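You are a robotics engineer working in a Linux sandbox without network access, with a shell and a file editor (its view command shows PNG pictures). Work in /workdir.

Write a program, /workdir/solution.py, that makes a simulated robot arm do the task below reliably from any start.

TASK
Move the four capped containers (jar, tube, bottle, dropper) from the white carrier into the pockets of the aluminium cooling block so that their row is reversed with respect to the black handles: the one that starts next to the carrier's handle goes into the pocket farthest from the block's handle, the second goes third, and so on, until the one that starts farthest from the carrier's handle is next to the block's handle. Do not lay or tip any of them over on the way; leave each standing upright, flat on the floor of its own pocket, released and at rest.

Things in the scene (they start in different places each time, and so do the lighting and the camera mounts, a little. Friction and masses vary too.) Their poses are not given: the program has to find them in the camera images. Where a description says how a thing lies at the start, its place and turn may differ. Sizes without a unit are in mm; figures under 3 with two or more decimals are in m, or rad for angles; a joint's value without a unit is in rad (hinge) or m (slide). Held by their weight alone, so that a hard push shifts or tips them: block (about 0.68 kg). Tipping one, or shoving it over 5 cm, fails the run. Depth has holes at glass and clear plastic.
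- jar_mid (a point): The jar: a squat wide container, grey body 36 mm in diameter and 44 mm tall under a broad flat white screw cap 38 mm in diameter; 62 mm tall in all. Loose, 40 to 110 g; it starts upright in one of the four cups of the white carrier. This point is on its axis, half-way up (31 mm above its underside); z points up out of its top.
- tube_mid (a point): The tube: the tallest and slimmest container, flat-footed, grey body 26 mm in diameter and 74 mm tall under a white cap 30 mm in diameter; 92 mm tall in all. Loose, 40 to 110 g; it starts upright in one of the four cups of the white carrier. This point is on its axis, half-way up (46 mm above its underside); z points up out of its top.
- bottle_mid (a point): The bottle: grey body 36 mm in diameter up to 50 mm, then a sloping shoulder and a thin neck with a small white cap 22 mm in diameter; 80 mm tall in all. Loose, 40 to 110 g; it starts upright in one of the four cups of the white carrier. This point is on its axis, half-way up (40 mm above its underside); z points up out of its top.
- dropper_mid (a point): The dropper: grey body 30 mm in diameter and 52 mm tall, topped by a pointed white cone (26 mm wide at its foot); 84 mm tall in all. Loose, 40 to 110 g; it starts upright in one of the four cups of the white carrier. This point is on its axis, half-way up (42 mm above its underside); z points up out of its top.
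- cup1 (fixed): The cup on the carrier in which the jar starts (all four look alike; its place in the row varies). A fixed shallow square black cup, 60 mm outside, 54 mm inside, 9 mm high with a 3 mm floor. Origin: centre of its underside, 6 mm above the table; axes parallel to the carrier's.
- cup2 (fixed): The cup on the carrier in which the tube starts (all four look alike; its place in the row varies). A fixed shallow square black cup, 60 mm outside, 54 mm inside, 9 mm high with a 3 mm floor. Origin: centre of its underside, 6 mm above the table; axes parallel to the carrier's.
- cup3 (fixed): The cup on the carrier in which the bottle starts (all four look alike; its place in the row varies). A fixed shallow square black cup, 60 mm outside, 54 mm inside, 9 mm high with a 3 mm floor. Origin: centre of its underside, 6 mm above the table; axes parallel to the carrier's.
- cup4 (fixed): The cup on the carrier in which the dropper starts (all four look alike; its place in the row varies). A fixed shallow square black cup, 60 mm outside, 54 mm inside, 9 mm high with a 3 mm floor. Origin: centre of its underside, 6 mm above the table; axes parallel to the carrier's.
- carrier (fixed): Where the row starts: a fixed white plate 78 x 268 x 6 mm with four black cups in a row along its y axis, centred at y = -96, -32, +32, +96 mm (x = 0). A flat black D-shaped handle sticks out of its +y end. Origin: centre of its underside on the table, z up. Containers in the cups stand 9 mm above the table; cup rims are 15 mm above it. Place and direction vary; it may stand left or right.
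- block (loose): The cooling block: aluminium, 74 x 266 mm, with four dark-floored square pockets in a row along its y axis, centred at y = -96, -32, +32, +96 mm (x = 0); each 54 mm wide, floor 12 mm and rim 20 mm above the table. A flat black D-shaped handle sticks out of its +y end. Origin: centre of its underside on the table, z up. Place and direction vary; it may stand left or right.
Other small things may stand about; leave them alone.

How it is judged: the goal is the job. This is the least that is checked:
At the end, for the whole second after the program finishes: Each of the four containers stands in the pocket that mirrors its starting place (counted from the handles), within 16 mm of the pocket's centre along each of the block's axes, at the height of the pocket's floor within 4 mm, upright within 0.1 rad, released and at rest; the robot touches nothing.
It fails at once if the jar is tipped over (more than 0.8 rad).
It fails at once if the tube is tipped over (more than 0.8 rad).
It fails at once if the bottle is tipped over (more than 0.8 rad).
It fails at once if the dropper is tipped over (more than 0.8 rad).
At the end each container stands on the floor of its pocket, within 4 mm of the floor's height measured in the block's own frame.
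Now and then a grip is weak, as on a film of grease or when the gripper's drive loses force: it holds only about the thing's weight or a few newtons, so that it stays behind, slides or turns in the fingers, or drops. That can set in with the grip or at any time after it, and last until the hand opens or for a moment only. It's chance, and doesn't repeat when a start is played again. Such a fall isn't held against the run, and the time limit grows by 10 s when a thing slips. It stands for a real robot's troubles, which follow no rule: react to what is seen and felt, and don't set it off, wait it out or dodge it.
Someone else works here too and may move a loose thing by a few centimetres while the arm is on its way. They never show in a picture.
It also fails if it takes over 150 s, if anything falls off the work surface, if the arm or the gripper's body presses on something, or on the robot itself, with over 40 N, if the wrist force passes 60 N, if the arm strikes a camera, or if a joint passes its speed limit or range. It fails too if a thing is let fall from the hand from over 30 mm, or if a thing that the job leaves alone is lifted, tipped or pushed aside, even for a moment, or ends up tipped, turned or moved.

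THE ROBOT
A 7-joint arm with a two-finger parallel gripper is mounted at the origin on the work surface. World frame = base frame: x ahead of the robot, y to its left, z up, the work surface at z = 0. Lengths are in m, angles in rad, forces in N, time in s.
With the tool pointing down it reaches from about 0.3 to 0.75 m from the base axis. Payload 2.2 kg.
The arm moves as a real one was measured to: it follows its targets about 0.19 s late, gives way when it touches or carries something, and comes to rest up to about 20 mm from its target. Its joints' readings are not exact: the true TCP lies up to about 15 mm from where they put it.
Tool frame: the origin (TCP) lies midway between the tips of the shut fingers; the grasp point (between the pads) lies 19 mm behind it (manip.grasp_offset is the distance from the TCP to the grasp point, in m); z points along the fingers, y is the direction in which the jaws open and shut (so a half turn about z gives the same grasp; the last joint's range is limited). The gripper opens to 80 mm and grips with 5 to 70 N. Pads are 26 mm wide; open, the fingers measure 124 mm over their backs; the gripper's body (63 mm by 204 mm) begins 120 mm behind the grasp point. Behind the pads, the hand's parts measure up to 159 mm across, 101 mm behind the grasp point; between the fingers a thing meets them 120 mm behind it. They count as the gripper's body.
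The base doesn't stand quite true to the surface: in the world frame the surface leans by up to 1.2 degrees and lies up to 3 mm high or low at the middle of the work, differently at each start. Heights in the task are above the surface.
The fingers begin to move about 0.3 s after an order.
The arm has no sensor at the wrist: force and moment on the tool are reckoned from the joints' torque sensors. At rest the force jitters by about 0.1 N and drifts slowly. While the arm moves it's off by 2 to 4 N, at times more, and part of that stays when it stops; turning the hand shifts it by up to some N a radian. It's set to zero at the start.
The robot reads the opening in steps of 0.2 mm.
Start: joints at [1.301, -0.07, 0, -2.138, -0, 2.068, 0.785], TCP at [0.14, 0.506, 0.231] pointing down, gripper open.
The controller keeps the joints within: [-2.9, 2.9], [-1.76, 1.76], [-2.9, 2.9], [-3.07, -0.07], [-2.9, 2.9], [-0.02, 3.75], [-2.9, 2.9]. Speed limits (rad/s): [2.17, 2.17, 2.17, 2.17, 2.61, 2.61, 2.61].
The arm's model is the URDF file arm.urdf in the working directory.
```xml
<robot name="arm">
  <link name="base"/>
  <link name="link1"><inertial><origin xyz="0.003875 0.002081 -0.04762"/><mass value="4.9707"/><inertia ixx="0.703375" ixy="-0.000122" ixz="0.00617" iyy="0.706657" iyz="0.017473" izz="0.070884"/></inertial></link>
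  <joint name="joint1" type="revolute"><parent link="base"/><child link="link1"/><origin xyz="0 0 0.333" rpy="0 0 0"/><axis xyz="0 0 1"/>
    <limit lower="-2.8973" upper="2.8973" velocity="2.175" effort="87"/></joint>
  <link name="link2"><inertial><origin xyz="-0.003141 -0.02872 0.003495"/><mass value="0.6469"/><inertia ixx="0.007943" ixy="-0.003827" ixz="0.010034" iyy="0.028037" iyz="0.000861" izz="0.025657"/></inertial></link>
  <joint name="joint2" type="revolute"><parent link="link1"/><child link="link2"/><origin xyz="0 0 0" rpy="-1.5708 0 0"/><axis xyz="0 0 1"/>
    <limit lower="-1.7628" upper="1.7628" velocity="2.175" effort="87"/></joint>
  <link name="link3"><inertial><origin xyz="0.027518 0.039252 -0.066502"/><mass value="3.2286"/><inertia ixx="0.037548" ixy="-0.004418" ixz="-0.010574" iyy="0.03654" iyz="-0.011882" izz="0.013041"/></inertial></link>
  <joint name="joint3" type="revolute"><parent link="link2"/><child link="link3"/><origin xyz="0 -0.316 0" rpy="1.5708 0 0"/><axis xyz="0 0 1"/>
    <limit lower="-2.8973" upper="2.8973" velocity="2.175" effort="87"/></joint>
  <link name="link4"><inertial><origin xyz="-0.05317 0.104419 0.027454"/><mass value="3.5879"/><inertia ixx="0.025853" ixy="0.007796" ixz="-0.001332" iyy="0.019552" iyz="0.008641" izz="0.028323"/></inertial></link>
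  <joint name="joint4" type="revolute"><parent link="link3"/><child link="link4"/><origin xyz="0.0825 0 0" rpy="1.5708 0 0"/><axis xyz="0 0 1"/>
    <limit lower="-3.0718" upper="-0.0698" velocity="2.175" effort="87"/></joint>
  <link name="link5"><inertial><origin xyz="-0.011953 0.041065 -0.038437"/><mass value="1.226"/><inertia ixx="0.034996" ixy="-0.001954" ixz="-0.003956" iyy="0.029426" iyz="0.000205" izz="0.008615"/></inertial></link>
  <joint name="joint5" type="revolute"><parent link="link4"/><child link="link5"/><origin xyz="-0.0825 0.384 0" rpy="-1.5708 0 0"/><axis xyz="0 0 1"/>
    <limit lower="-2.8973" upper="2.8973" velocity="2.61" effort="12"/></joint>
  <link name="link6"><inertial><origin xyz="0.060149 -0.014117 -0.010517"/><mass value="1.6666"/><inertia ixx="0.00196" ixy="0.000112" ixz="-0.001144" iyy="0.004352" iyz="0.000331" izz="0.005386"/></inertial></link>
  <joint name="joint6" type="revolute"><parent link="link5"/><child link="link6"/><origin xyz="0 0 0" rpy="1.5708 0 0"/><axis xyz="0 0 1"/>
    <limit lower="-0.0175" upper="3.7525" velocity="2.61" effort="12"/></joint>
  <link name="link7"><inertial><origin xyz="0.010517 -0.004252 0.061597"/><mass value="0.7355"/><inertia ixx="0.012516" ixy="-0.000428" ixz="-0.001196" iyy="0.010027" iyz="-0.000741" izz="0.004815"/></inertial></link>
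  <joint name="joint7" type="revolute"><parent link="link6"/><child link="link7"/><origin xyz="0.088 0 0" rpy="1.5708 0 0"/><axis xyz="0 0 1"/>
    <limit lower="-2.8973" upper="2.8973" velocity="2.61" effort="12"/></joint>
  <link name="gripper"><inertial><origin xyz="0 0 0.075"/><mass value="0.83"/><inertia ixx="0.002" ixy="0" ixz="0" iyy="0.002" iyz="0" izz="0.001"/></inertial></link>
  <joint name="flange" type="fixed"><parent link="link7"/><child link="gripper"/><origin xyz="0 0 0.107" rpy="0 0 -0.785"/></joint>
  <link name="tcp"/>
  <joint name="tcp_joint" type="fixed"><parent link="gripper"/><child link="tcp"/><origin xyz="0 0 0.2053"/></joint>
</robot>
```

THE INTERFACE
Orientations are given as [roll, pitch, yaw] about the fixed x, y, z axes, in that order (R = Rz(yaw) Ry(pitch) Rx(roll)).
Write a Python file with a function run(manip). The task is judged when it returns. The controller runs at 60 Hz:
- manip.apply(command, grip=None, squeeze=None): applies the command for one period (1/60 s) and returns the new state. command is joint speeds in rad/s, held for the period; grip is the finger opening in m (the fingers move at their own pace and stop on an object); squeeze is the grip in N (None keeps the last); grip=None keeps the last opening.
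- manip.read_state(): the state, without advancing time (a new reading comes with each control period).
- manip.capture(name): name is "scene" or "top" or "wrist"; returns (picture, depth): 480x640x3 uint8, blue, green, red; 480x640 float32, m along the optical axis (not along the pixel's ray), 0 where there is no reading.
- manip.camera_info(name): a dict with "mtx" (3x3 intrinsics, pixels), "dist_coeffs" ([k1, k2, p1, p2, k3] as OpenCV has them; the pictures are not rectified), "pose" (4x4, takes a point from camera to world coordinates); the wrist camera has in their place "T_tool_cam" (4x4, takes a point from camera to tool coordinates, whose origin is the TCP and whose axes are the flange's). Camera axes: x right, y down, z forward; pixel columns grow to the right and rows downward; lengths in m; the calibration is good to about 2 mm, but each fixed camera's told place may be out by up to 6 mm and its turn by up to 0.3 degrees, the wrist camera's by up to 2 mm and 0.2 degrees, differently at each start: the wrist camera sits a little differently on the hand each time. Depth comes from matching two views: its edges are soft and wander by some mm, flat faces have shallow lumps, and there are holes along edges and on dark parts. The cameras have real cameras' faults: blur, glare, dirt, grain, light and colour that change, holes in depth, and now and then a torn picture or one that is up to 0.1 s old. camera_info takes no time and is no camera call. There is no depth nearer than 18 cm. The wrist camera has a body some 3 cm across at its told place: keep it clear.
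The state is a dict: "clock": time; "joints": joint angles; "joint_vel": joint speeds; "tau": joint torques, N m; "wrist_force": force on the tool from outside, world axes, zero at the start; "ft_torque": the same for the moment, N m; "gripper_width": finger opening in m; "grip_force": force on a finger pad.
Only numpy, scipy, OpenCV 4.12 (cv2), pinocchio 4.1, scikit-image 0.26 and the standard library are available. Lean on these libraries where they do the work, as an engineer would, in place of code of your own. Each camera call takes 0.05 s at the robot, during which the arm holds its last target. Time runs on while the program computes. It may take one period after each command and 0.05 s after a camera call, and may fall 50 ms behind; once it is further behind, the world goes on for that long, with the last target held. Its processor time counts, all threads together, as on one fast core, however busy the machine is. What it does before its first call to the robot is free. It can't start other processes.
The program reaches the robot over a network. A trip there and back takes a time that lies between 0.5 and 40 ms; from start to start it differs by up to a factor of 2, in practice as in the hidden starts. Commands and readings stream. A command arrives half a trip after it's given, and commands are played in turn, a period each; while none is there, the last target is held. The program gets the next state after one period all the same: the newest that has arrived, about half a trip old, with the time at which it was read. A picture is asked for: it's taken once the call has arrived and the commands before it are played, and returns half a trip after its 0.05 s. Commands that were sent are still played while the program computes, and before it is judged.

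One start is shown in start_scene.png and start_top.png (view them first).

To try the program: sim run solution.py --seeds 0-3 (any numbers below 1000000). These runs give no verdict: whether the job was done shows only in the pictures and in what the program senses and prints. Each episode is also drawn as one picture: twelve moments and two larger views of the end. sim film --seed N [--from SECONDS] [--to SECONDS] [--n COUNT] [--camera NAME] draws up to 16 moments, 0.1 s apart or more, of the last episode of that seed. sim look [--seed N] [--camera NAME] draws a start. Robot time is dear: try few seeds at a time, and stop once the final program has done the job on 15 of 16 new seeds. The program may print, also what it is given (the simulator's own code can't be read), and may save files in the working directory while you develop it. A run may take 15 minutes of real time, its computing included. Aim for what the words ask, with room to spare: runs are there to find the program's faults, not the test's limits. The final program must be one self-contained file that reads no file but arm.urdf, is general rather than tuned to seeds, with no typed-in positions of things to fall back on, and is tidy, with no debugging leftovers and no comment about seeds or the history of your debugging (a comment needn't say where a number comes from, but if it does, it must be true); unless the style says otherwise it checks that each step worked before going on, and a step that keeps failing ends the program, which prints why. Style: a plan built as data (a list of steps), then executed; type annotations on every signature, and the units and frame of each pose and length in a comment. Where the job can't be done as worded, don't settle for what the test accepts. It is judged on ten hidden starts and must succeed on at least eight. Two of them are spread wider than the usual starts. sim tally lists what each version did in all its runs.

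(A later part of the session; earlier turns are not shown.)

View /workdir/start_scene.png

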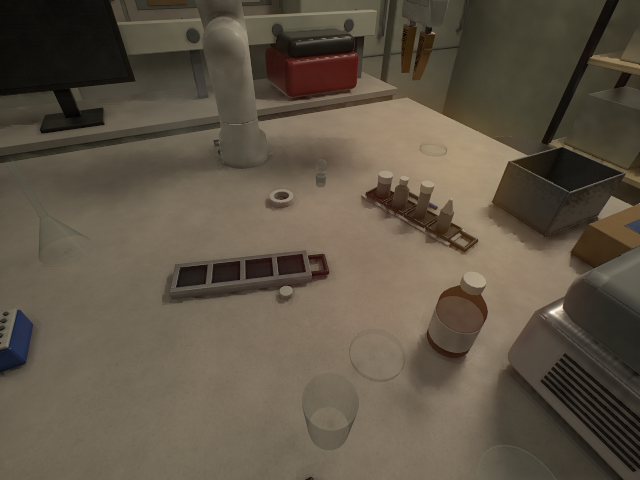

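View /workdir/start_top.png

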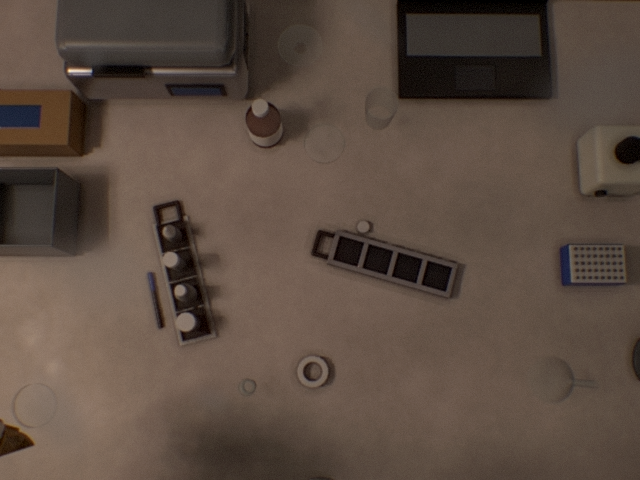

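```bash
cd /workdir; cat > solution.py <<'E'
"""Move four containers from the carrier into the cooling block, reversing their row.

The top camera finds the two racks and their handles. Everything that needs millimetres is
measured with the wrist camera's depth just before it is used, so that the errors of the
joint readings cancel.

Units are m, rad, s and N throughout. Frames:
  world  the robot's base frame, as the joint readings give it
  table  (xy, height): world x and y of a point's foot on the work surface, and its height
         along the surface's normal
  rack   origin at a rack's centre on the table, +y along the row towards the handle
  grasp  origin at the TCP, y along the jaws' travel, z down the held container's axis
A pose is a 4x4 matrix that takes tool coordinates to world coordinates.
"""
from __future__ import annotations

from collections import Counter, deque
from dataclasses import dataclass
from functools import cache
from typing import Any, Callable

import cv2
import numpy as np
import pinocchio as pin
from scipy import interpolate, ndimage, optimize

cv2.setNumThreads(1)
Array = np.ndarray

# The racks (m).
ROW = np.array([0.096, 0.032, -0.032, -0.096])  # rack y of the cups and pockets, handle first
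BLOCK_HALF = (0.037, 0.133)  # half width and half length of the block
POCKET_HALF = 0.027  # half width of a pocket
POCKET_FLOOR = 0.012  # height above the table
POCKET_RIM = 0.020  # height above the table

# The handling (m unless marked).
HOVER = 0.135  # TCP height above the table that clears every container
GRIP_HEIGHT = 0.016  # TCP above the underside of the container it grips
APPROACH_OPENING = 0.070  # finger opening on the way down to a container
SQUEEZE = 30.0  # N
PITCHES = np.radians([0, 6, 12, 18])  # leans of the hand about the jaw axis that extend its reach
MAX_FAILURES = 4  # of any one step

# The arm's joint controller, as fitted to logged motion.
PERIOD = 1 / 60  # s
LAG_PERIODS = 5  # from a command to the reading that shows it
JOINT_STIFFNESS = np.diag([40.0, 30, 50, 25, 35, 25, 10])  # N m/rad
JOINT_DAMPING = np.diag([5.0, 6, 6, 5, 3, 2, 1])  # N m s/rad
FLANGE_STIFFNESS = np.diag([380.0, 380, 380, 15, 15, 15])  # N/m, N m/rad
FLANGE_DAMPING = np.diag([31.0, 31, 31, 2, 2, 2])  # N s/m, N m s/rad
JOINT_FRICTION = np.array([0.9, 1.13, 0.75, 0.85, 0.84, 0.74, 0.56])  # N m
STRAIGHT_ELBOW = -0.467  # rad, joint 4 with the arm at full stretch


class StepFailed(Exception):
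    """A step's check did not pass; the message says why."""


# ---------------------------------------------------------------- geometry

@dataclass(frozen=True)
class Kind:
    """A container's shape. outline: (radius, height above its underside) corners, mm."""
    name: str
    outline: tuple[tuple[int, int], ...]

    @property
    def radius(self) -> float:
        """Of the body, m."""
        return self.outline[0][0] / 1000

    @property
    def height(self) -> float:
        """From underside to top, m."""
        return self.outline[-1][1] / 1000


KINDS = (
    Kind("jar", ((18, 0), (18, 44), (19, 44), (19, 62))),
    Kind("tube", ((13, 0), (13, 74), (15, 74), (15, 92))),
    Kind("bottle", ((18, 0), (18, 50), (9, 61), (11, 64), (11, 80))),
    Kind("dropper", ((15, 0), (15, 52), (13, 52), (3, 84))),
)


def turn(angle: float) -> Array:
    """2x2 rotation by angle (rad)."""
    return np.array([[np.cos(angle), -np.sin(angle)], [np.sin(angle), np.cos(angle)]])


def heading(angle: float) -> Array:
    """Unit xy vector at angle (rad) from +x."""
    return np.array([np.cos(angle), np.sin(angle)])


def mesh(xs: Array, ys: Array) -> Array:
    """All (x, y) pairs, shaped (len(xs), len(ys), 2)."""
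    return np.stack(np.meshgrid(xs, ys, indexing="ij"), axis=-1)


def in_box(xy: Array, half_x: float, half_y: float) -> Array:
    """Which points (m) lie in the centred rectangle with these half sides (m)."""
    return (abs(xy[..., 0]) < half_x) & (abs(xy[..., 1]) < half_y)


def outward(yaw: float, xy: Array) -> float:
    """Of yaw and its reverse (rad, world), the one that points away from the base at xy (m)."""
    radial = np.arctan2(xy[1], xy[0])
    return radial + (yaw - radial + np.pi / 2) % np.pi - np.pi / 2


@dataclass
class Table:
    """The work surface: world z (m) = plane . (x, y, 1)."""
    plane: Array

    @property
    def up(self) -> Array:
        """Unit normal, world axes."""
        normal = np.array([-self.plane[0], -self.plane[1], 1.0])
        return normal / np.linalg.norm(normal)

    def to_world(self, xy: Array, height: float) -> Array:
        """Table coordinates to world points, m."""
        z = xy @ self.plane[:2] + self.plane[2]
        return np.concatenate([xy, np.asarray(z)[..., None]], axis=-1) + height * self.up

    def from_world(self, points: Array) -> tuple[Array, Array]:
        """World points to table coordinates (xy, height), m."""
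        height = (points[..., 2] - points[..., :2] @ self.plane[:2] - self.plane[2]) * self.up[2]
        return points[..., :2] - height[..., None] * self.up[:2], height

    def pose(self, xy: Array, height: float, yaw: float, pitch: float = 0.0) -> Array:
        """Pose with the TCP at (xy, height) (m, table), tool x at yaw (rad, world) and the
        fingers pointing down, then swung towards tool x by pitch (rad)."""
        side = np.cross(-self.up, [*heading(yaw), 0.0])
        side /= np.linalg.norm(side)
        pose = np.eye(4)
        pose[:3, :3] = np.c_[np.cross(side, -self.up), side, -self.up] @ pin.rpy.rpyToMatrix(0, pitch, 0)
        pose[:3, 3] = self.to_world(xy, height)
        return pose


@dataclass
class Rack:
    """The carrier or the block. centre: m, table; angle: rad, rack x from world x."""
    centre: Array
    angle: float

    def to_table(self, xy: Array) -> Array:
        """Rack xy to table xy, m."""
        return self.centre + xy @ turn(self.angle).T

    def from_table(self, xy: Array) -> Array:
        """Table xy to rack xy, m."""
        return (xy - self.centre) @ turn(self.angle)

    def slot(self, index: int) -> Array:
        """Centre of a cup or pocket, counted from the handle; m, table."""
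        return self.to_table(np.array([0.0, ROW[index]]))

    @property
    def hand_yaw(self) -> float:
        """Tool yaw (rad, world) that opens the jaws across the row, clear of the neighbours."""
        return outward(self.angle + np.pi / 2, self.centre)


@dataclass
class Container:
    """A standing container. xy: its axis, floor: its underside's height; m, table."""
    kind: Kind
    xy: Array
    floor: float


@dataclass
class Hold:
    """A container in the fingers. foot: (x, z) of its underside's centre, m, grasp frame;
    lean: rad, of its axis about grasp y (positive with the foot towards +x)."""
    foot: Array
    lean: float


# ---------------------------------------------------------------- perception

class Camera:
    """One camera's calibration and its pixels' rays."""

    def __init__(self, manip: Any, name: str) -> None:
        self.manip, self.name = manip, name
        info = manip.camera_info(name)
        self.matrix, self.distortion = info["mtx"], info["dist_coeffs"]
        self.mount = info["T_tool_cam" if name == "wrist" else "pose"]  # m, camera to tool or world
        pixels = mesh(np.arange(640.0), np.arange(480.0)).transpose(1, 0, 2).reshape(-1, 1, 2)
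        flat = cv2.undistortPoints(pixels, self.matrix, self.distortion).reshape(480, 640, 2)
        self.rays = np.dstack([flat, np.ones((480, 640))]).astype(np.float32)

    def capture(self, frames: int) -> tuple[Array, Array]:
        """Grey picture and depth (m, 0 where unread), each the mean of several frames."""
        pictures, depths = zip(*(self.manip.capture(self.name) for _ in range(frames)))
        grey = np.mean([cv2.cvtColor(p, cv2.COLOR_BGR2GRAY) for p in pictures], axis=0)
        depth = np.sum(depths, axis=0) / np.maximum(np.count_nonzero(depths, axis=0), 1)
        return grey.astype(np.float32), depth.astype(np.float32)

    def points(self, depth: Array, frame: Array) -> Array:
        """Each pixel's point (m) in the frame that the 4x4 `frame` takes the camera to."""
        frame = frame.astype(np.float32)
        return (self.rays * depth[..., None]) @ frame[:3, :3].T + frame[:3, 3]

    def sample(self, layer: Array, world: Array) -> Array:
        """A fixed camera's image layer at a grid of world points (m)."""
        local = (world.reshape(-1, 3) - self.mount[:3, 3]) @ self.mount[:3, :3]
        pixels = cv2.projectPoints(local, np.zeros(3), np.zeros(3), self.matrix, self.distortion)[0]
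        pixels = pixels.reshape(*world.shape[:2], 2).astype(np.float32)
        return cv2.remap(layer.astype(np.float32), pixels, None, cv2.INTER_LINEAR,
                         borderMode=cv2.BORDER_REPLICATE)


def fit_table(points: Array) -> Table:
    """The work surface among world points (m)."""
    near = (abs(points[:, 2]) < 0.045) & (np.hypot(points[:, 0], points[:, 1]) < 0.95)
    points = points[near & (points[:, 0] > 0.05)].astype(float)
    if len(points) < 200:
        raise StepFailed("the work surface is not in view")
    design = np.c_[points[:, :2], np.ones(len(points))]
    plane = np.array([0.0, 0.0, np.percentile(points[:, 2], 40)])
    for band in (0.010, 0.007, 0.005, 0.004, 0.003, 0.003):
        on = abs(design @ plane - points[:, 2]) < band
        plane = np.linalg.lstsq(design[on], points[on, 2], rcond=None)[0]
    return Table(plane)


class TopView:
    """The whole workspace from the top camera."""
    CELL = 0.004  # m

    def __init__(self, camera: Camera) -> None:
        self.camera = camera
        self.grey, depth = camera.capture(3)
        points, read = camera.points(depth, camera.mount), depth > 0
        self.table = fit_table(points[read][::25])
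        xy, height = self.table.from_world(points)
        self.height_image = np.where(read, height, 0.0)  # m above the table, by pixel
        self.xy, self.height = xy[read], height[read]  # m, table
        self.grid = mesh(np.arange(0.1, 0.92, self.CELL), np.arange(-0.62, 0.62, self.CELL))

    def height_map(self, level: float) -> Array:
        """Heights (m) over the grid, free of parallax for things at level (m above the table)."""
        return self.camera.sample(self.height_image, self.table.to_world(self.grid, level))

    def find_block(self) -> Rack:
        """The block shows as a low slab."""
        return self._find("block", np.clip(self.height_map(0.016) / 0.016, 0, 2.5),
                          lambda xy: in_box(xy, *BLOCK_HALF), 0.6)

    def find_carrier(self) -> Rack:
        """The carrier shows as four tall things in a row."""
        def discs(xy: Array) -> Array:
            return np.hypot(xy[..., 0], abs(xy[..., 1, None] - ROW).min(axis=-1)) < 0.016
        return self._find("carrier", np.clip((self.height_map(0.06) - 0.02) / 0.03, 0, 1), discs, 0.25)

    def _find(self, name: str, relief: Array, shape: Callable[[Array], Array], least: float) -> Rack:
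        """Match a shape, given in rack xy (m), to the relief; the darker end has the handle."""
        span = np.arange(-40, 41) * self.CELL
        best, rack = least, None
        for angle in np.radians(np.arange(0, 180, 3)):
            xy = mesh(span, span) @ turn(angle)
            template, window = shape(xy).astype(np.float32), in_box(xy, 0.055, 0.15).astype(np.float32)
            score = 2 * cv2.filter2D(relief, -1, template) - cv2.filter2D(relief ** 2, -1, window)
            cell = np.unravel_index(score.argmax(), score.shape)
            if score[cell] / template.sum() > best:
                best, rack = score[cell] / template.sum(), Rack(self.grid[cell], angle)
        if rack is None:
            raise StepFailed(f"the {name} is not in the top view")
        handle = mesh(np.arange(-0.028, 0.029, 0.002), np.arange(0.142, 0.178, 0.002))
        surround = mesh(np.arange(-0.06, 0.061, 0.004), np.arange(0.14, 0.21, 0.004))

        def darkness(end: int) -> float:
            inner, outer = (self.camera.sample(self.grey, self.table.to_world(rack.to_table(end * xy), 0.012))
                            for xy in (handle, surround))
            return 1 - inner.mean() / np.percentile(outer, 70)
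        contrast = darkness(1) - darkness(-1)
        if abs(contrast) < 0.08:
            raise StepFailed(f"cannot tell which end of the {name} has the handle")
        return rack if contrast > 0 else Rack(rack.centre, rack.angle + np.pi)


@cache
def distance_field(kind: Kind) -> Array:
    """Signed distance (m) to a container's surface over (height + 40 mm, radius), 0.5 mm cells."""
    corners = np.array([(0, 0), *kind.outline, (0, kind.outline[-1][1])]) * 2 + (0, 80)
    solid = cv2.fillPoly(np.zeros((360, 160), np.uint8), [corners.astype(np.int32)], 1)
    return (ndimage.distance_transform_edt(1 - solid) - ndimage.distance_transform_edt(solid)) / 2000


def surface_distance(kind: Kind, radius: Array, height: Array) -> Array:
    """Distance (m) to the surface, of points at radius and height (m) in the container's frame."""
    return ndimage.map_coordinates(distance_field(kind), [height * 2000 + 80, radius * 2000],
                                   order=1, mode="nearest")


def block_relief(xy: Array) -> Array:
    """The block's height above the table (m) at rack xy (m), its edges softened as depth's are."""
    def inside(margin: Array) -> Array:
        return np.clip(0.5 + margin / 0.005, 0, 1)
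    x, y = abs(xy[..., 0]), abs(xy[..., 1])
    slab = inside(np.minimum(BLOCK_HALF[0] - x, BLOCK_HALF[1] - y))
    from_pocket = np.minimum(abs(y - ROW[0]), abs(y - ROW[1]))
    pocket = inside(POCKET_HALF - np.maximum(x, from_pocket))
    return POCKET_RIM * slab - (POCKET_RIM - POCKET_FLOOR) * pocket


class WristView:
    """What the wrist camera's depth shows from one pose."""

    def __init__(self, camera: Camera, depth: Array, pose: Array) -> None:
        self.camera, self.depth = camera, depth
        smooth = cv2.medianBlur(depth, 3)
        jump = cv2.morphologyEx(smooth, cv2.MORPH_GRADIENT, np.ones((3, 3), np.uint8))
        solid = (depth > 0) & (jump < 0.03 * depth)  # leaves out the smear between near and far
        world = camera.points(depth, pose @ camera.mount)[::2, ::2][solid[::2, ::2]]
        self.table = fit_table(world[::8])
        tool = (world - pose[:3, 3]) @ pose[:3, :3]
        fingers = (tool[:, 2] < 0.008) & in_box(tool, 0.022, 0.065)
        self.xy, self.height = self.table.from_world(world[~fingers])  # m, table

    def find_block(self, guess: Rack, reach: float) -> Rack:
        """The block, within reach (m) of where it was last seen."""
        cell, half = 0.003, 80
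        low = (self.height < 0.026) & in_box(self.xy - guess.centre, cell * half, cell * half)
        xy, height = self.xy[low], self.height[low]
        index = np.round((xy - guess.centre) / cell).astype(int) + half
        flat, size = index[:, 0] * (2 * half + 1) + index[:, 1], (2 * half + 1) ** 2
        count = np.bincount(flat, minlength=size).reshape(2 * half + 1, -1)
        mean = np.bincount(flat, height, size).reshape(count.shape) / np.maximum(count, 1)
        seen, mean = (count > 0).astype(np.float32), mean.astype(np.float32)
        shifts = mesh(*[np.arange(-half, half + 1) * cell] * 2)
        distance = np.linalg.norm(shifts, axis=-1)
        best, start = -np.inf, None
        for spin in np.arange(-round(reach / 0.007), round(reach / 0.007) + 1) * 0.045:
            relief = block_relief(shifts[32:-32, 32:-32] @ turn(guess.angle + spin)).astype(np.float32)
            score = 2 * cv2.filter2D(mean, -1, relief, borderType=cv2.BORDER_CONSTANT) \
                - cv2.filter2D(seen, -1, relief ** 2, borderType=cv2.BORDER_CONSTANT)
            score[distance > reach] = -np.inf
            at = np.unravel_index(score.argmax(), score.shape)
            if score[at] > best:
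                best, start = score[at], Rack(guess.centre + shifts[at], guess.angle + spin)
        local = start.from_table(xy)
        close = in_box(local, BLOCK_HALF[0] + 0.012, BLOCK_HALF[1] + 0.003)
        xy, height = xy[close][::2], height[close][::2]
        if len(xy) < 150:
            raise StepFailed("too little of the block is in view")
        fit = optimize.least_squares(
            lambda p: block_relief(Rack(p[:2], p[2]).from_table(xy)) - height,
            [*start.centre, start.angle], loss="soft_l1", f_scale=0.001, x_scale=[1, 1, 10], max_nfev=15)
        if np.mean(abs(fit.fun) < 0.003) < 0.8:
            raise StepFailed("the block is not where it was last seen")
        return Rack(fit.x[:2], fit.x[2])

    def find_containers(self, centre: Array, reach: float) -> list[Container]:
        """The containers that stand within reach (m) of centre (m, table)."""
        cell = 0.004
        half = int(reach / cell) + 8
        index = np.round((self.xy - centre) / cell).astype(int) + half
        tall = (self.height > 0.045) & (self.height < 0.118) & np.all((index >= 0) & (index <= 2 * half), axis=1)
        count = np.zeros((2 * half + 1,) * 2, int)
        np.add.at(count, tuple(index[tall].T), 1)
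        labels, number = ndimage.label(count > 0, np.ones((3, 3)))
        blob = labels[tuple(index[tall].T)]
        found = []
        for label in range(1, number + 1):
            xy, height = self.xy[tall][blob == label], self.height[tall][blob == label]
            if len(xy) >= 40:
                top = np.percentile(height, 98)
                axis = xy[height > top - 0.004].mean(axis=0)
                if np.linalg.norm(axis - centre) < reach:
                    found += self._identify(axis, top)
        return found

    def _identify(self, axis: Array, top: float) -> list[Container]:
        """The container, if any, that fits a thing with its top at (axis, top) (m, table)."""
        near = (np.linalg.norm(self.xy - axis, axis=1) < 0.026) & (self.height > 0.028) & (self.height < top + 0.01)
        xy, height = self.xy[near], self.height[near]
        best, found = 0.0016, []
        for kind in KINDS:
            if not -0.008 < top - kind.height < 0.026:
                continue
            fit = optimize.least_squares(
                lambda p: surface_distance(kind, np.linalg.norm(xy - p[:2], axis=1), height - p[2]),
                [*axis, top - kind.height], loss="soft_l1", f_scale=0.0007, max_nfev=12)
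            misfit = np.minimum(abs(fit.fun), 0.005).mean()
            if misfit < best:
                best, found = misfit, [Container(kind, fit.x[:2], fit.x[2])]
        return found

    def find_hold(self, kind: Kind, pitch: float) -> Hold | None:
        """How the container sits in a hand pitched by pitch (rad); None if the hand is empty.

        Follows the container's near wall, down the middle of the gap between the fingers,
        to the edge where the depth jumps to the background."""
        frame = np.eye(4)
        frame[:3, :3] = pin.rpy.rpyToMatrix(0, pitch, 0)
        frame = frame @ self.camera.mount
        middle = np.linalg.solve(self.camera.mount, [0, 0, 0, 1.0])
        column = round(self.camera.matrix[0, 0] * middle[0] / middle[2] + self.camera.matrix[0, 2])
        strip = np.ma.masked_equal(self.depth[::-1, column - 5:column + 6], 0)
        depth = np.ma.median(strip, axis=1).filled(0)
        depth[strip.count(axis=1) < 4] = 0
        rays, eye = (self.camera.rays[::-1, column] @ frame[:3, :3].T)[:, ::2], frame[::2, 3]
        x, z = (eye + rays * depth[:, None]).T
        rows = np.flatnonzero((depth > 0) & (depth < 0.19) & (abs(x - kind.radius) < 0.016))
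        if len(rows) < 4:
            return None
        rows = rows[:max(4, len(rows) - 1)]
        for _ in range(12):
            slope, offset = np.polyfit(z[rows], x[rows], 1)
            on = (depth > 0) & (abs(x - offset - slope * z) < 0.0012) & (z < z[rows].max() + 0.008)
            on[:rows[0]] = False
            if on.sum() <= len(rows):
                break
            rows = np.flatnonzero(on)
        if len(rows) > 10:
            slope, offset = np.polyfit(z[rows[:-4]], x[rows[:-4]], 1)
        edge = rays[min(rows[-1] + 1, len(rays) - 1)]
        corner = eye + edge * (offset + slope * eye[1] - eye[0]) / (edge[0] - slope * edge[1])
        lean = np.arctan(slope)
        return Hold(corner - kind.radius * np.array([np.cos(lean), -np.sin(lean)]), lean)


# ---------------------------------------------------------------- motion

class Arm:
    """Straight tool moves, tracked by offsetting the joint targets against lag and friction."""

    def __init__(self, manip: Any) -> None:
        self.manip = manip
        self.model = pin.buildModelFromUrdf("arm.urdf")
        self.data = self.model.createData()
        self.tcp, self.flange = self.model.getFrameId("tcp"), self.model.getFrameId("gripper")
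        self.state = manip.read_state()
        self.reference = np.array(self.state["joints"])  # rad, where the joints should be
        self.target = self.reference.copy()  # rad, what the controller has been told
        self.history = deque([self.reference] * (LAG_PERIODS + 1), maxlen=LAG_PERIODS + 1)
        self.load = np.zeros(7)  # N m, the steady torque error learned so far
        self.forces = deque([np.array(self.state["wrist_force"])], maxlen=5)  # N, world
        self.opening = 0.08  # m, as ordered

    def forward(self, joints: Array) -> Array:
        """The pose at these joint angles (rad)."""
        pin.framesForwardKinematics(self.model, self.data, joints)
        return self.data.oMf[self.tcp].homogeneous.copy()

    @property
    def pose(self) -> Array:
        """The pose that the joint readings give."""
        return self.forward(np.array(self.state["joints"]))

    @property
    def lift_force(self) -> float:
        """Smoothed upward force on the tool, N, world z."""
        return float(np.mean(self.forces, axis=0)[2])

    def _jacobian(self, joints: Array, frame: int) -> Array:
        return pin.computeFrameJacobian(self.model, self.data, joints, frame, pin.LOCAL_WORLD_ALIGNED)

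    def solve_line(self, joints: Array, goal: Array, knots: int = 16) -> Array | None:
        """Joint angles (rad) along a straight line to the goal pose; None if out of reach."""
        start = self.forward(joints)
        spin = pin.log3(goal[:3, :3] @ start[:3, :3].T)
        if spin[2] * self._yaw_change(start, goal) < 0 and np.linalg.norm(spin) > 1.6:
            spin *= 1 - 2 * np.pi / np.linalg.norm(spin)  # the long way round spares the last joint
        relax = min(1.0, np.linalg.norm(goal[:3, 3] - start[:3, 3]) / 0.3) * 2 / knots
        path = [joints]
        for share in np.linspace(0, 1, knots + 1)[1:]:
            place = start[:3, 3] + share * (goal[:3, 3] - start[:3, 3])
            attitude = pin.exp3(share * spin) @ start[:3, :3]
            joints = joints * (1 - relax * np.array([0, 0, 1, 0, 1, 0, 0]))  # keeps the elbow up
            for _ in range(8):
                now = self.forward(joints)
                error = np.r_[place - now[:3, 3], pin.log3(attitude @ now[:3, :3].T)]
                if np.linalg.norm(error) < 2e-5:
                    break
                jacobian = self._jacobian(joints, self.tcp)
                joints = joints + jacobian.T @ np.linalg.solve(jacobian @ jacobian.T + 1e-5 * np.eye(6), error)
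            margin = np.minimum(joints - self.model.lowerPositionLimit, self.model.upperPositionLimit - joints)
            if np.linalg.norm(error) > 1e-3 or margin.min() < 0.06 or joints[3] > STRAIGHT_ELBOW - 0.25:
                return None
            path.append(joints)
        return np.array(path)

    @staticmethod
    def _yaw_change(start: Array, goal: Array) -> float:
        """Turn about world z (rad) between two poses that keeps tool x from facing the base."""
        def yaw(pose: Array) -> float:
            radial = np.arctan2(pose[1, 3], pose[0, 3])
            own = np.arctan2(pose[0, 1], -pose[1, 1])
            return radial + (own - radial + 2.2) % (2 * np.pi) - 2.2
        return yaw(goal) - yaw(start)

    def tick(self) -> None:
        """Send one period's command."""
        speed = (self.reference - self.history[-1]) / PERIOD
        change = (speed - (self.history[-1] - self.history[-2]) / PERIOD) / PERIOD
        self.history.append(self.reference)
        error = self.history[0] - self.state["joints"]
        jacobian = self._jacobian(self.reference, self.flange)
        stiffness = JOINT_STIFFNESS + jacobian.T @ FLANGE_STIFFNESS @ jacobian
        damping = JOINT_DAMPING + jacobian.T @ FLANGE_DAMPING @ jacobian
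        inertia = pin.crba(self.model, self.data, self.reference)
        self.load = np.clip(self.load + PERIOD * stiffness @ np.clip(error, -0.01, 0.01), -2.5, 2.5)
        torque = (inertia @ change + damping @ speed + self.load
                  + 0.9 * JOINT_FRICTION * np.clip(speed / 0.01 + error / 0.003, -1, 1))
        wanted = self.reference + 0.4 * error + np.linalg.solve(stiffness, torque)
        command = np.clip((wanted - self.target) / PERIOD, -2.0, 2.0)
        self.target = self.target + command * PERIOD
        self.state = self.manip.apply(command, grip=self.opening, squeeze=SQUEEZE)
        self.forces.append(np.array(self.state["wrist_force"]))

    def wait(self, seconds: float) -> None:
        for _ in range(round(seconds / PERIOD)):
            self.tick()

    def move(self, goal: Array, speed: float = 0.25, stop_if: Callable[[], bool] | None = None) -> bool:
        """Move straight to the goal pose at a mean speed of at most speed (m/s).
        Brakes and returns False as soon as stop_if() holds."""
        path = self.solve_line(self.reference, goal)
        if path is None:
            raise StepFailed(f"cannot reach {goal[:3, 3].round(3)}")
        length = np.linalg.norm(goal[:3, 3] - self.forward(self.reference)[:3, 3])
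        sweep = abs(np.diff(path, axis=0)).max() * (len(path) - 1)
        duration = max(0.3, length / speed, 2.4 * np.sqrt(length), sweep / 0.75)
        spline = interpolate.CubicSpline(np.linspace(0, 1, len(path)), path)
        braking = PERIOD / np.clip(length / duration * 1.2, 0.05, 0.35)
        phase, rate, stopped = 0.0, 1.0, False
        while phase < 1 and rate > 0:
            stopped = stopped or (stop_if is not None and stop_if())
            rate -= braking * stopped
            phase = min(1.0, phase + max(rate, 0) * PERIOD / duration)
            self.reference = spline(phase ** 3 * (10 - 15 * phase + 6 * phase ** 2))
            self.tick()
        return not stopped

    def settle(self, tolerance: float = 0.004) -> None:
        """Wait until the TCP rests within tolerance (m) of its reference, or stops getting closer."""
        goal = self.forward(self.reference)[:3, 3]
        trail: deque[Array] = deque(maxlen=8)
        for _ in range(round(1.5 / PERIOD)):
            self.tick()
            trail.append(self.pose[:3, 3])
            still = len(trail) == trail.maxlen and np.linalg.norm(trail[-1] - trail[0]) < 0.0006
            if still and np.linalg.norm(trail[-1] - goal) < tolerance:
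                return

    def grip(self, opening: float) -> float:
        """Order an opening (m), wait for the fingers to stop and return the opening (m) reached."""
        self.opening = opening
        self.wait(0.4)
        widths: deque[float] = deque(maxlen=7)
        for _ in range(round(2.0 / PERIOD)):
            self.tick()
            widths.append(self.state["gripper_width"])
            if len(widths) == widths.maxlen and max(widths) - min(widths) < 0.0004:
                break
        return self.state["gripper_width"]


# ---------------------------------------------------------------- the job

class Job:
    """What is known of the scene, and the actions that the plan's steps name."""

    def __init__(self, manip: Any) -> None:
        for kind in KINDS:
            distance_field(kind)
        self.top, self.wrist = Camera(manip, "top"), Camera(manip, "wrist")
        self.arm = Arm(manip)
        self.table = Table(np.zeros(3))
        self.carrier = self.block = Rack(np.zeros(2), 0.0)
        self.obstacles = np.zeros((0, 3))  # (x, y, height) of tall things, m, table
        self.containers: list[Container] = []  # by starting cup, counted from the handle
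        self.pitch = 0.0  # rad, of the hand in the present grasp
        self.hold = Hold(np.array([0.0, GRIP_HEIGHT]), 0.0)
        self.held_width = 0.0  # m

    def look(self, tolerance: float = 0.006) -> WristView:
        """Come to rest within tolerance (m) and take a wrist view."""
        self.arm.settle(tolerance)
        depth = self.wrist.capture(1)[1]
        self.arm.tick()
        view = WristView(self.wrist, depth, self.arm.pose)
        self.table = view.table
        return view

    def travel(self, xy: Array, height: float, yaw: float, stop_if: Callable[[], bool] | None = None) -> bool:
        """Rise, then cross to (xy, height) (m, table) and yaw (rad), above whatever is in the way."""
        here, level = self.table.from_world(self.arm.forward(self.arm.reference)[:3, 3])
        line = np.linspace(here, xy, 20)
        gap = np.linalg.norm(self.obstacles[:, None, :2] - line, axis=-1).min(axis=1)
        cruise = max(height, self.obstacles[gap < 0.05, 2].max(initial=0) + height - 0.095)
        goals = [self.table.pose(xy, cruise, yaw, self.pitch)]
        if level < cruise - 0.012:
            goals.insert(0, self.raised(cruise - level))
        if cruise > height:
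            goals.append(self.table.pose(xy, height, yaw, self.pitch))
        return all(self.arm.move(goal, stop_if=stop_if) for goal in goals)

    def raised(self, rise: float) -> Array:
        """The present reference pose, moved up the table's normal by rise (m)."""
        pose = self.arm.forward(self.arm.reference)
        pose[:3, 3] += rise * self.table.up
        return pose

    def pressing(self, limit: float) -> Callable[[], bool]:
        """A test for the upward force on the tool growing by limit (N) from what it is now."""
        rest = self.arm.lift_force
        return lambda: self.arm.lift_force > rest + limit

    def grip_changed(self) -> bool:
        return abs(self.arm.state["gripper_width"] - self.held_width) > 0.005

    def choose_pitch(self, places: list[tuple[Array, float]]) -> float:
        """The least pitch (rad) that reaches each (xy m, yaw rad) with 25 mm to spare."""
        for pitch in PITCHES:
            goals = [self.table.pose(xy * (1 + 0.025 / np.linalg.norm(xy)), HOVER + 0.02, yaw, pitch)
                     for xy, yaw in places]
            if all(self.arm.solve_line(self.arm.reference, goal, 8) is not None for goal in goals):
                return pitch
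        return PITCHES[-1]

    # Each action takes the starting cup of the container it concerns and the pocket it goes to.

    def find_racks(self, step: Step) -> None:
        view = TopView(self.top)
        self.table, self.carrier, self.block = view.table, view.find_carrier(), view.find_block()
        tall = (view.height > 0.118) & (view.height < 0.3) & (view.xy[:, 0] > 0.3) & (abs(view.xy[:, 1]) < 0.5)
        self.obstacles = np.c_[view.xy[tall], view.height[tall]][::6]

    def read_row(self, step: Step) -> None:
        """Identify the containers and their order from the carrier's handle."""
        yaw = self.carrier.hand_yaw
        self.travel(self.carrier.centre - 0.01 * heading(yaw), HOVER + 0.04, yaw)
        found = self.look().find_containers(self.carrier.centre, 0.15)
        found = [c for c in found if abs(self.carrier.from_table(c.xy)[0]) < 0.06]
        if sorted(c.kind.name for c in found) != sorted(kind.name for kind in KINDS):
            raise StepFailed(f"the carrier shows {[c.kind.name for c in found]}")
        self.containers = sorted(found, key=lambda c: -self.carrier.from_table(c.xy)[1])
        print("row from the handle:", ", ".join(c.kind.name for c in self.containers))

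    def pick(self, step: Step) -> None:
        """Grip the container and check that it comes up with the hand."""
        arm, box = self.arm, self.containers[step.cup]
        rack = min((self.carrier, self.block), key=lambda r: np.linalg.norm(r.centre - box.xy))
        yaw = rack.hand_yaw
        self.pitch = self.choose_pitch([(box.xy, yaw), (self.block.slot(step.pocket), self.block.hand_yaw)])
        arm.opening = APPROACH_OPENING
        for _ in range(3):
            self.travel(box.xy, HOVER, yaw)
            expected = box.xy
            box = self.containers[step.cup] = self.spot(self.look(), box)
            if np.linalg.norm(box.xy - expected) < 0.012:
                break
        if not arm.move(self.table.pose(box.xy, box.floor + GRIP_HEIGHT, yaw, self.pitch), 0.1, self.pressing(9.0)):
            raise StepFailed("the fingers met something on the way down")
        arm.settle(0.0015)
        self.held_width = arm.grip(0.0)
        if abs(self.held_width - 2 * box.kind.radius) > 0.006:
            arm.grip(APPROACH_OPENING)
            raise StepFailed(f"the fingers closed to {self.held_width * 1000:.0f} mm")
        arm.move(self.raised(0.02), 0.04)
        hold = self.look().find_hold(box.kind, self.pitch)
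        if hold is None or hold.foot[1] > GRIP_HEIGHT + 0.007 or abs(hold.lean) > 0.12:
            arm.move(self.raised(-0.019), 0.04, self.pressing(3.0))
            arm.grip(APPROACH_OPENING)
            raise StepFailed(f"the {box.kind.name} did not come up with the hand")
        self.hold = hold

    @staticmethod
    def spot(view: WristView, box: Container) -> Container:
        """The same container as the view shows it now."""
        same = [c for c in view.find_containers(box.xy, 0.09) if c.kind == box.kind]
        if not same:
            raise StepFailed(f"the {box.kind.name} is not standing where it was last seen")
        return min(same, key=lambda c: np.linalg.norm(c.xy - box.xy))

    def update_hold(self, view: WristView, kind: Kind) -> None:
        hold = view.find_hold(kind, self.pitch)
        if hold is None or self.arm.state["gripper_width"] < 0.008:
            raise StepFailed(f"the {kind.name} has left the hand")
        self.hold = hold

    def place(self, step: Step) -> None:
        """Carry the container to its pocket, set it down by touch and let go."""
        arm, box = self.arm, self.containers[step.cup]
        yaw = self.block.hand_yaw
        self.travel(self.block.centre + 0.015 * heading(yaw), HOVER + 0.005, yaw, self.grip_changed)
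        view = self.look()
        self.update_hold(view, box.kind)
        self.block = view.find_block(self.block, 0.07)

        def over_pocket(clearance: float) -> Array:
            """Pose with the container's foot clearance (m) above the middle of the pocket's floor."""
            yaw = self.block.hand_yaw
            return self.table.pose(self.block.slot(step.pocket) - self.hold.foot[0] * heading(yaw),
                                   POCKET_FLOOR + self.hold.foot[1] + clearance, yaw, self.pitch)
        for clearance in (0.108, 0.022):
            if not arm.move(over_pocket(clearance), 0.12, self.pressing(9.0)):
                raise StepFailed("met something above the pocket")
            view = self.look(0.003)
            self.update_hold(view, box.kind)
            self.block = view.find_block(self.block, 0.028)
        arm.move(over_pocket(0.013), 0.03)
        arm.settle(0.0015)
        touched = self.pressing(2.5)
        arm.move(over_pocket(-0.002), 0.015, touched)
        for _ in range(30):
            if touched():
                break
            arm.tick()
        gap = self.table.from_world(arm.pose[:3, 3])[1] - self.hold.foot[1] - POCKET_FLOOR
        if gap > 0.005:
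            raise StepFailed(f"the {box.kind.name} stopped {gap * 1000:.0f} mm above the pocket's floor")
        arm.grip(2 * box.kind.radius + 0.03)
        self.containers[step.cup] = Container(box.kind, self.block.slot(step.pocket), POCKET_FLOOR)

    def confirm(self, step: Step) -> None:
        """Back off and check that the container stands on the floor of its pocket."""
        box = self.containers[step.cup]
        self.travel(box.xy, HOVER, self.block.hand_yaw)
        view = self.look()
        box = self.containers[step.cup] = self.spot(view, box)
        self.block = view.find_block(self.block, 0.028)
        offset = self.block.from_table(box.xy) - (0, ROW[step.pocket])
        report = (f"{box.kind.name}: {np.round(offset * 1000, 1)} mm from the centre of pocket {step.pocket + 1}, "
                  f"{(box.floor - POCKET_FLOOR) * 1000:.1f} mm above its floor")
        if abs(offset).max() > 0.012 or abs(box.floor - POCKET_FLOOR) > 0.003:
            raise StepFailed(report)
        print(report)


# ---------------------------------------------------------------- the plan

@dataclass(frozen=True)
class Step:
    """One action. cup and pocket count from the handles, from 0; after a failure the plan
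    goes back by `back` steps."""
    action: Callable[[Job, Step], None]
    cup: int = 0
    pocket: int = 0
    back: int = 0


def build_plan() -> list[Step]:
    plan = [Step(Job.find_racks), Step(Job.read_row)]
    for cup in range(len(ROW)):
        pocket = len(ROW) - 1 - cup
        plan += [Step(Job.pick, cup, pocket), Step(Job.place, cup, pocket), Step(Job.confirm, cup, pocket, back=2)]
    return plan


def execute(job: Job, plan: list[Step]) -> None:
    failures: Counter[int] = Counter()
    index = 0
    while index < len(plan):
        step = plan[index]
        try:
            step.action(job, step)
            index += 1
        except StepFailed as reason:
            failures[index] += 1
            print(f"{job.arm.state['clock']:.1f} s: step {index} ({step.action.__name__}) failed: {reason}")
            if failures[index] >= MAX_FAILURES:
                print("stopping: this step keeps failing")
                return
            index -= step.back
    print("done: the row stands reversed in the block")


def run(manip: Any) -> None:
    execute(Job(manip), build_plan())
E
cat > t8.py <<'E'
import pickle,time
from solution import *
import solution as S
class M:
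    def __init__(s,d): s.d=d;s.i=0
    def camera_info(s,n): return s.d[n+'_info']
    def capture(s,n): s.i+=1;return s.d[n][s.i%3]
for k in range(12):
    d=pickle.load(open(f'data/s0_{k}.pkl','rb'));c=Camera(M(d),'top');t=time.time();v=TopView(c);b,ca=v.find_block(),v.find_carrier()
    print(k,round(time.time()-t,2),b.centre.round(3),round(np.degrees(b.angle)),ca.centre.round(3),round(np.degrees(ca.angle)))
for k in range(2):
    d=pickle.load(open(f'data/s1_{k}.pkl','rb'));c=Camera(M({'wrist_info':d['wi']}),'wrist');o=d['o']
    for s in d['shots']:
      for f in s['f']:
        t=time.time();v=WristView(c,f[1],s['T']);r=''
        if s['tag'] in('carrier','hover','hover2','after'): r=[(x.kind.name,(x.xy*1e3).round(1).tolist(),round(float(x.floor)*1e3,1)) for x in v.find_containers(o['carrier'][0],.15)]
        if s['tag'] in('block','blocklow'):
            try: b=v.find_block(Rack(*o['block'][:2]),.07 if s['tag']=='block' else .04);r=(b.centre.round(4),np.degrees(b.angle).round(1))
            except StepFailed as e: r=e
        h=v.find_hold(KINDS[1-k],0.)
        print(s['tag'],round(time.time()-t,2),r,h and ((h.foot*1e3).round(1),round(h.lean,3)))
E
python3 t8.py
```

```text
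0 0.5 [0.468 0.268] 81 [ 0.476 -0.12 ] 186
1 0.48 [0.608 0.248] 201 [ 0.556 -0.224] 216
2 0.47 [ 0.644 -0.264] 327 [0.452 0.256] 162
3 0.47 [0.44  0.256] 243 [ 0.536 -0.124] 207
4 0.47 [ 0.536 -0.208] 237 [0.592 0.124] 27
5 0.48 [ 0.664 -0.084] 195 [0.54  0.184] 282
6 0.47 [0.656 0.252] 297 [ 0.468 -0.24 ] 315
7 0.48 [0.596 0.316] 315 [ 0.576 -0.236] 99
8 0.47 [ 0.484 -0.308] 117 [0.468 0.32 ] 261
9 0.47 [ 0.596 -0.152] 150 [0.612 0.12 ] 99
10 0.47 [0.488 0.232] 123 [ 0.516 -0.24 ] 234
11 0.48 [0.436 0.192] 225 [ 0.556 -0.216] 192
carrier 0.05 [('jar', [458.0, -37.3], 8.5), ('bottle', [467.9, -95.0], 8.3), ('tube', [475.2, -159.0], 8.6), ('dropper', [477.8, -223.6], 7.9)] None
carrier 0.04 [('jar', [458.0, -37.2], 8.6), ('bottle', [468.0, -94.9], 8.4), ('tube', [474.4, -158.2], 8.7), ('dropper', [477.8, -223.4], 8.0)] None
hover 0.04 [('jar', [458.4, -36.1], 8.4), ('bottle', [467.6, -94.0], 8.5), ('tube', [474.3, -158.0], 8.6), ('dropper', [477.9, -222.3], 8.4)] None
hover 0.04 [('jar', [458.2, -36.1], 8.6), ('bottle', [467.8, -94.0], 8.5), ('tube', [472.9, -158.3], 8.7), ('dropper', [478.0, -222.2], 8.7)] None
hover2 0.05 [('jar', [457.4, -36.5], 8.6), ('bottle', [467.0, -94.0], 8.7), ('tube', [472.3, -158.7], 8.7), ('dropper', [477.5, -223.0], 7.8)] None
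hover2 0.04 [('jar', [457.7, -36.1], 8.5), ('bottle', [467.1, -93.9], 8.6), ('tube', [472.5, -158.2], 8.7), ('dropper', [477.7, -222.7], 7.9)] None
down 0.01  (array([-5.8, 24.5]), np.float64(-0.012))
down 0.01  (array([-5.8, 26.1]), np.float64(0.005))
closed 0.01  (array([-7.3, 25.5]), np.float64(-0.024))
closed 0.01  (array([-6.6, 25.1]), np.float64(-0.011))
lift1 0.01  (array([-6.6, 18.9]), np.float64(-0.01))
lift1 0.01  (array([-6.9, 21.2]), np.float64(-0.016))
lift 0.01  (array([-6.6, 18.8]), np.float64(-0.011))
lift 0.01  (array([-5.9, 17.3]), np.float64(0.015))
block 0.07 (array([0.4671, 0.26  ]), np.float64(82.5)) (array([-6.6, 17.3]), np.float64(-0.018))
block 0.07 (array([0.4671, 0.2598]), np.float64(82.5)) (array([-6.6, 18.9]), np.float64(-0.014))
blocklow 0.05 (array([0.4665, 0.2612]), np.float64(82.5)) (array([-6.3, 18. ]), np.float64(-0.004))
blocklow 0.05 (array([0.4665, 0.2614]), np.float64(82.6)) (array([-6.7, 19.2]), np.float64(-0.01))
back 0.01  (array([-6.6, 18.9]), np.float64(-0.019))
back 0.01  (array([-6.2, 16.5]), np.float64(-0.002))
back2 0.01  (array([-5.8, 18.5]), np.float64(0.019))
back2 0.01  (array([-6.3, 19.8]), np.float64(-0.001))
pressed 0.01  (array([-6.5, 26.6]), np.float64(-0.011))
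pressed 0.01  (array([-6.1, 27.3]), np.float64(0.008))
after 0.04 [('jar', [458.1, -36.1], 8.6), ('tube', [466.4, -155.4], 8.6), ('bottle', [467.1, -93.6], 8.5), ('dropper', [477.6, -222.6], 8.1)] None
after 0.04 [('jar', [457.4, -35.9], 8.7), ('tube', [466.5, -155.2], 8.6), ('bottle', [467.2, -93.7], 8.5), ('dropper', [477.9, -222.5], 8.2)] None
carrier 0.04 [('bottle', [425.3, 141.6], 8.5), ('dropper', [449.2, 209.1], 8.0), ('jar', [468.8, 267.4], 8.4), ('tube', [493.0, 330.7], 8.6)] None
carrier 0.04 [('bottle', [425.4, 141.6], 8.4), ('dropper', [449.4, 208.7], 8.7), ('jar', [471.2, 266.6], 8.5), ('tube', [488.5, 332.7], 8.6)] None
hover 0.04 [('bottle', [426.0, 142.7], 8.3), ('dropper', [449.4, 209.4], 8.2), ('jar', [469.2, 268.4], 8.5), ('tube', [488.7, 329.0], 8.6)] None
hover 0.04 [('bottle', [425.6, 143.0], 8.2), ('dropper', [449.2, 210.0], 8.0), ('jar', [467.9, 269.4], 8.5), ('tube', [488.1, 329.8], 8.6)] None
hover2 0.04 [('bottle', [424.9, 143.2], 8.5), ('dropper', [448.3, 210.2], 8.3), ('jar', [466.8, 269.2], 8.5), ('tube', [490.6, 333.0], 8.7)] None
hover2 0.04 [('bottle', [425.6, 143.1], 8.3), ('dropper', [449.0, 209.6], 8.7), ('jar', [469.0, 268.7], 8.5), ('tube', [488.7, 333.4], 8.6)] None
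down 0.01  (array([-2.8, 24.2]), np.float64(-0.035))
down 0.01  (array([-2.9, 24.5]), np.float64(-0.032))
closed 0.01  (array([-2.7, 25.6]), np.float64(-0.033))
closed 0.01  (array([-3.4, 24. ]), np.float64(-0.048))
lift1 0.01  (array([-2. , 13.1]), np.float64(-0.017))
lift1 0.01  (array([-2.2, 15.6]), np.float64(-0.005))
lift 0.01  (array([-2.1, 11.8]), np.float64(-0.012))
lift 0.01  (array([-2.4, 12.9]), np.float64(-0.021))
block 0.07 (array([ 0.6432, -0.2872]), np.float64(327.1)) (array([-1.8, 14.5]), np.float64(-0.002))
block 0.07 (array([ 0.6428, -0.2881]), np.float64(327.2)) (array([-2.3, 12.5]), np.float64(-0.01))
blocklow 0.05 (array([ 0.6428, -0.2871]), np.float64(327.0)) (array([-1.8, 14.4]), np.float64(-0.003))
blocklow 0.05 (array([ 0.6432, -0.2872]), np.float64(327.1)) (array([-2.3, 15.7]), np.float64(-0.028))
back 0.01  (array([-2.4, 12.9]), np.float64(-0.007))
back 0.01  (array([-2.5, 14.7]), np.float64(-0.028))
back2 0.01  (array([-6.6, 45.7]), np.float64(-0.098))
back2 0.01  (array([-1.9, 16.3]), np.float64(-0.006))
pressed 0.01  (array([-2.6, 25.2]), np.float64(-0.021))
pressed 0.01  (array([-2.9, 24.5]), np.float64(-0.032))
after 0.04 [('bottle', [424.3, 141.9], 8.6), ('dropper', [447.9, 208.9], 8.6), ('jar', [468.4, 268.4], 8.5), ('tube', [486.3, 328.6], 8.6)] None
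after 0.04 [('bottle', [425.1, 142.3], 8.4), ('dropper', [448.6, 209.0], 8.9), ('jar', [469.8, 268.6], 8.5), ('tube', [487.6, 332.7], 8.7)] None
```

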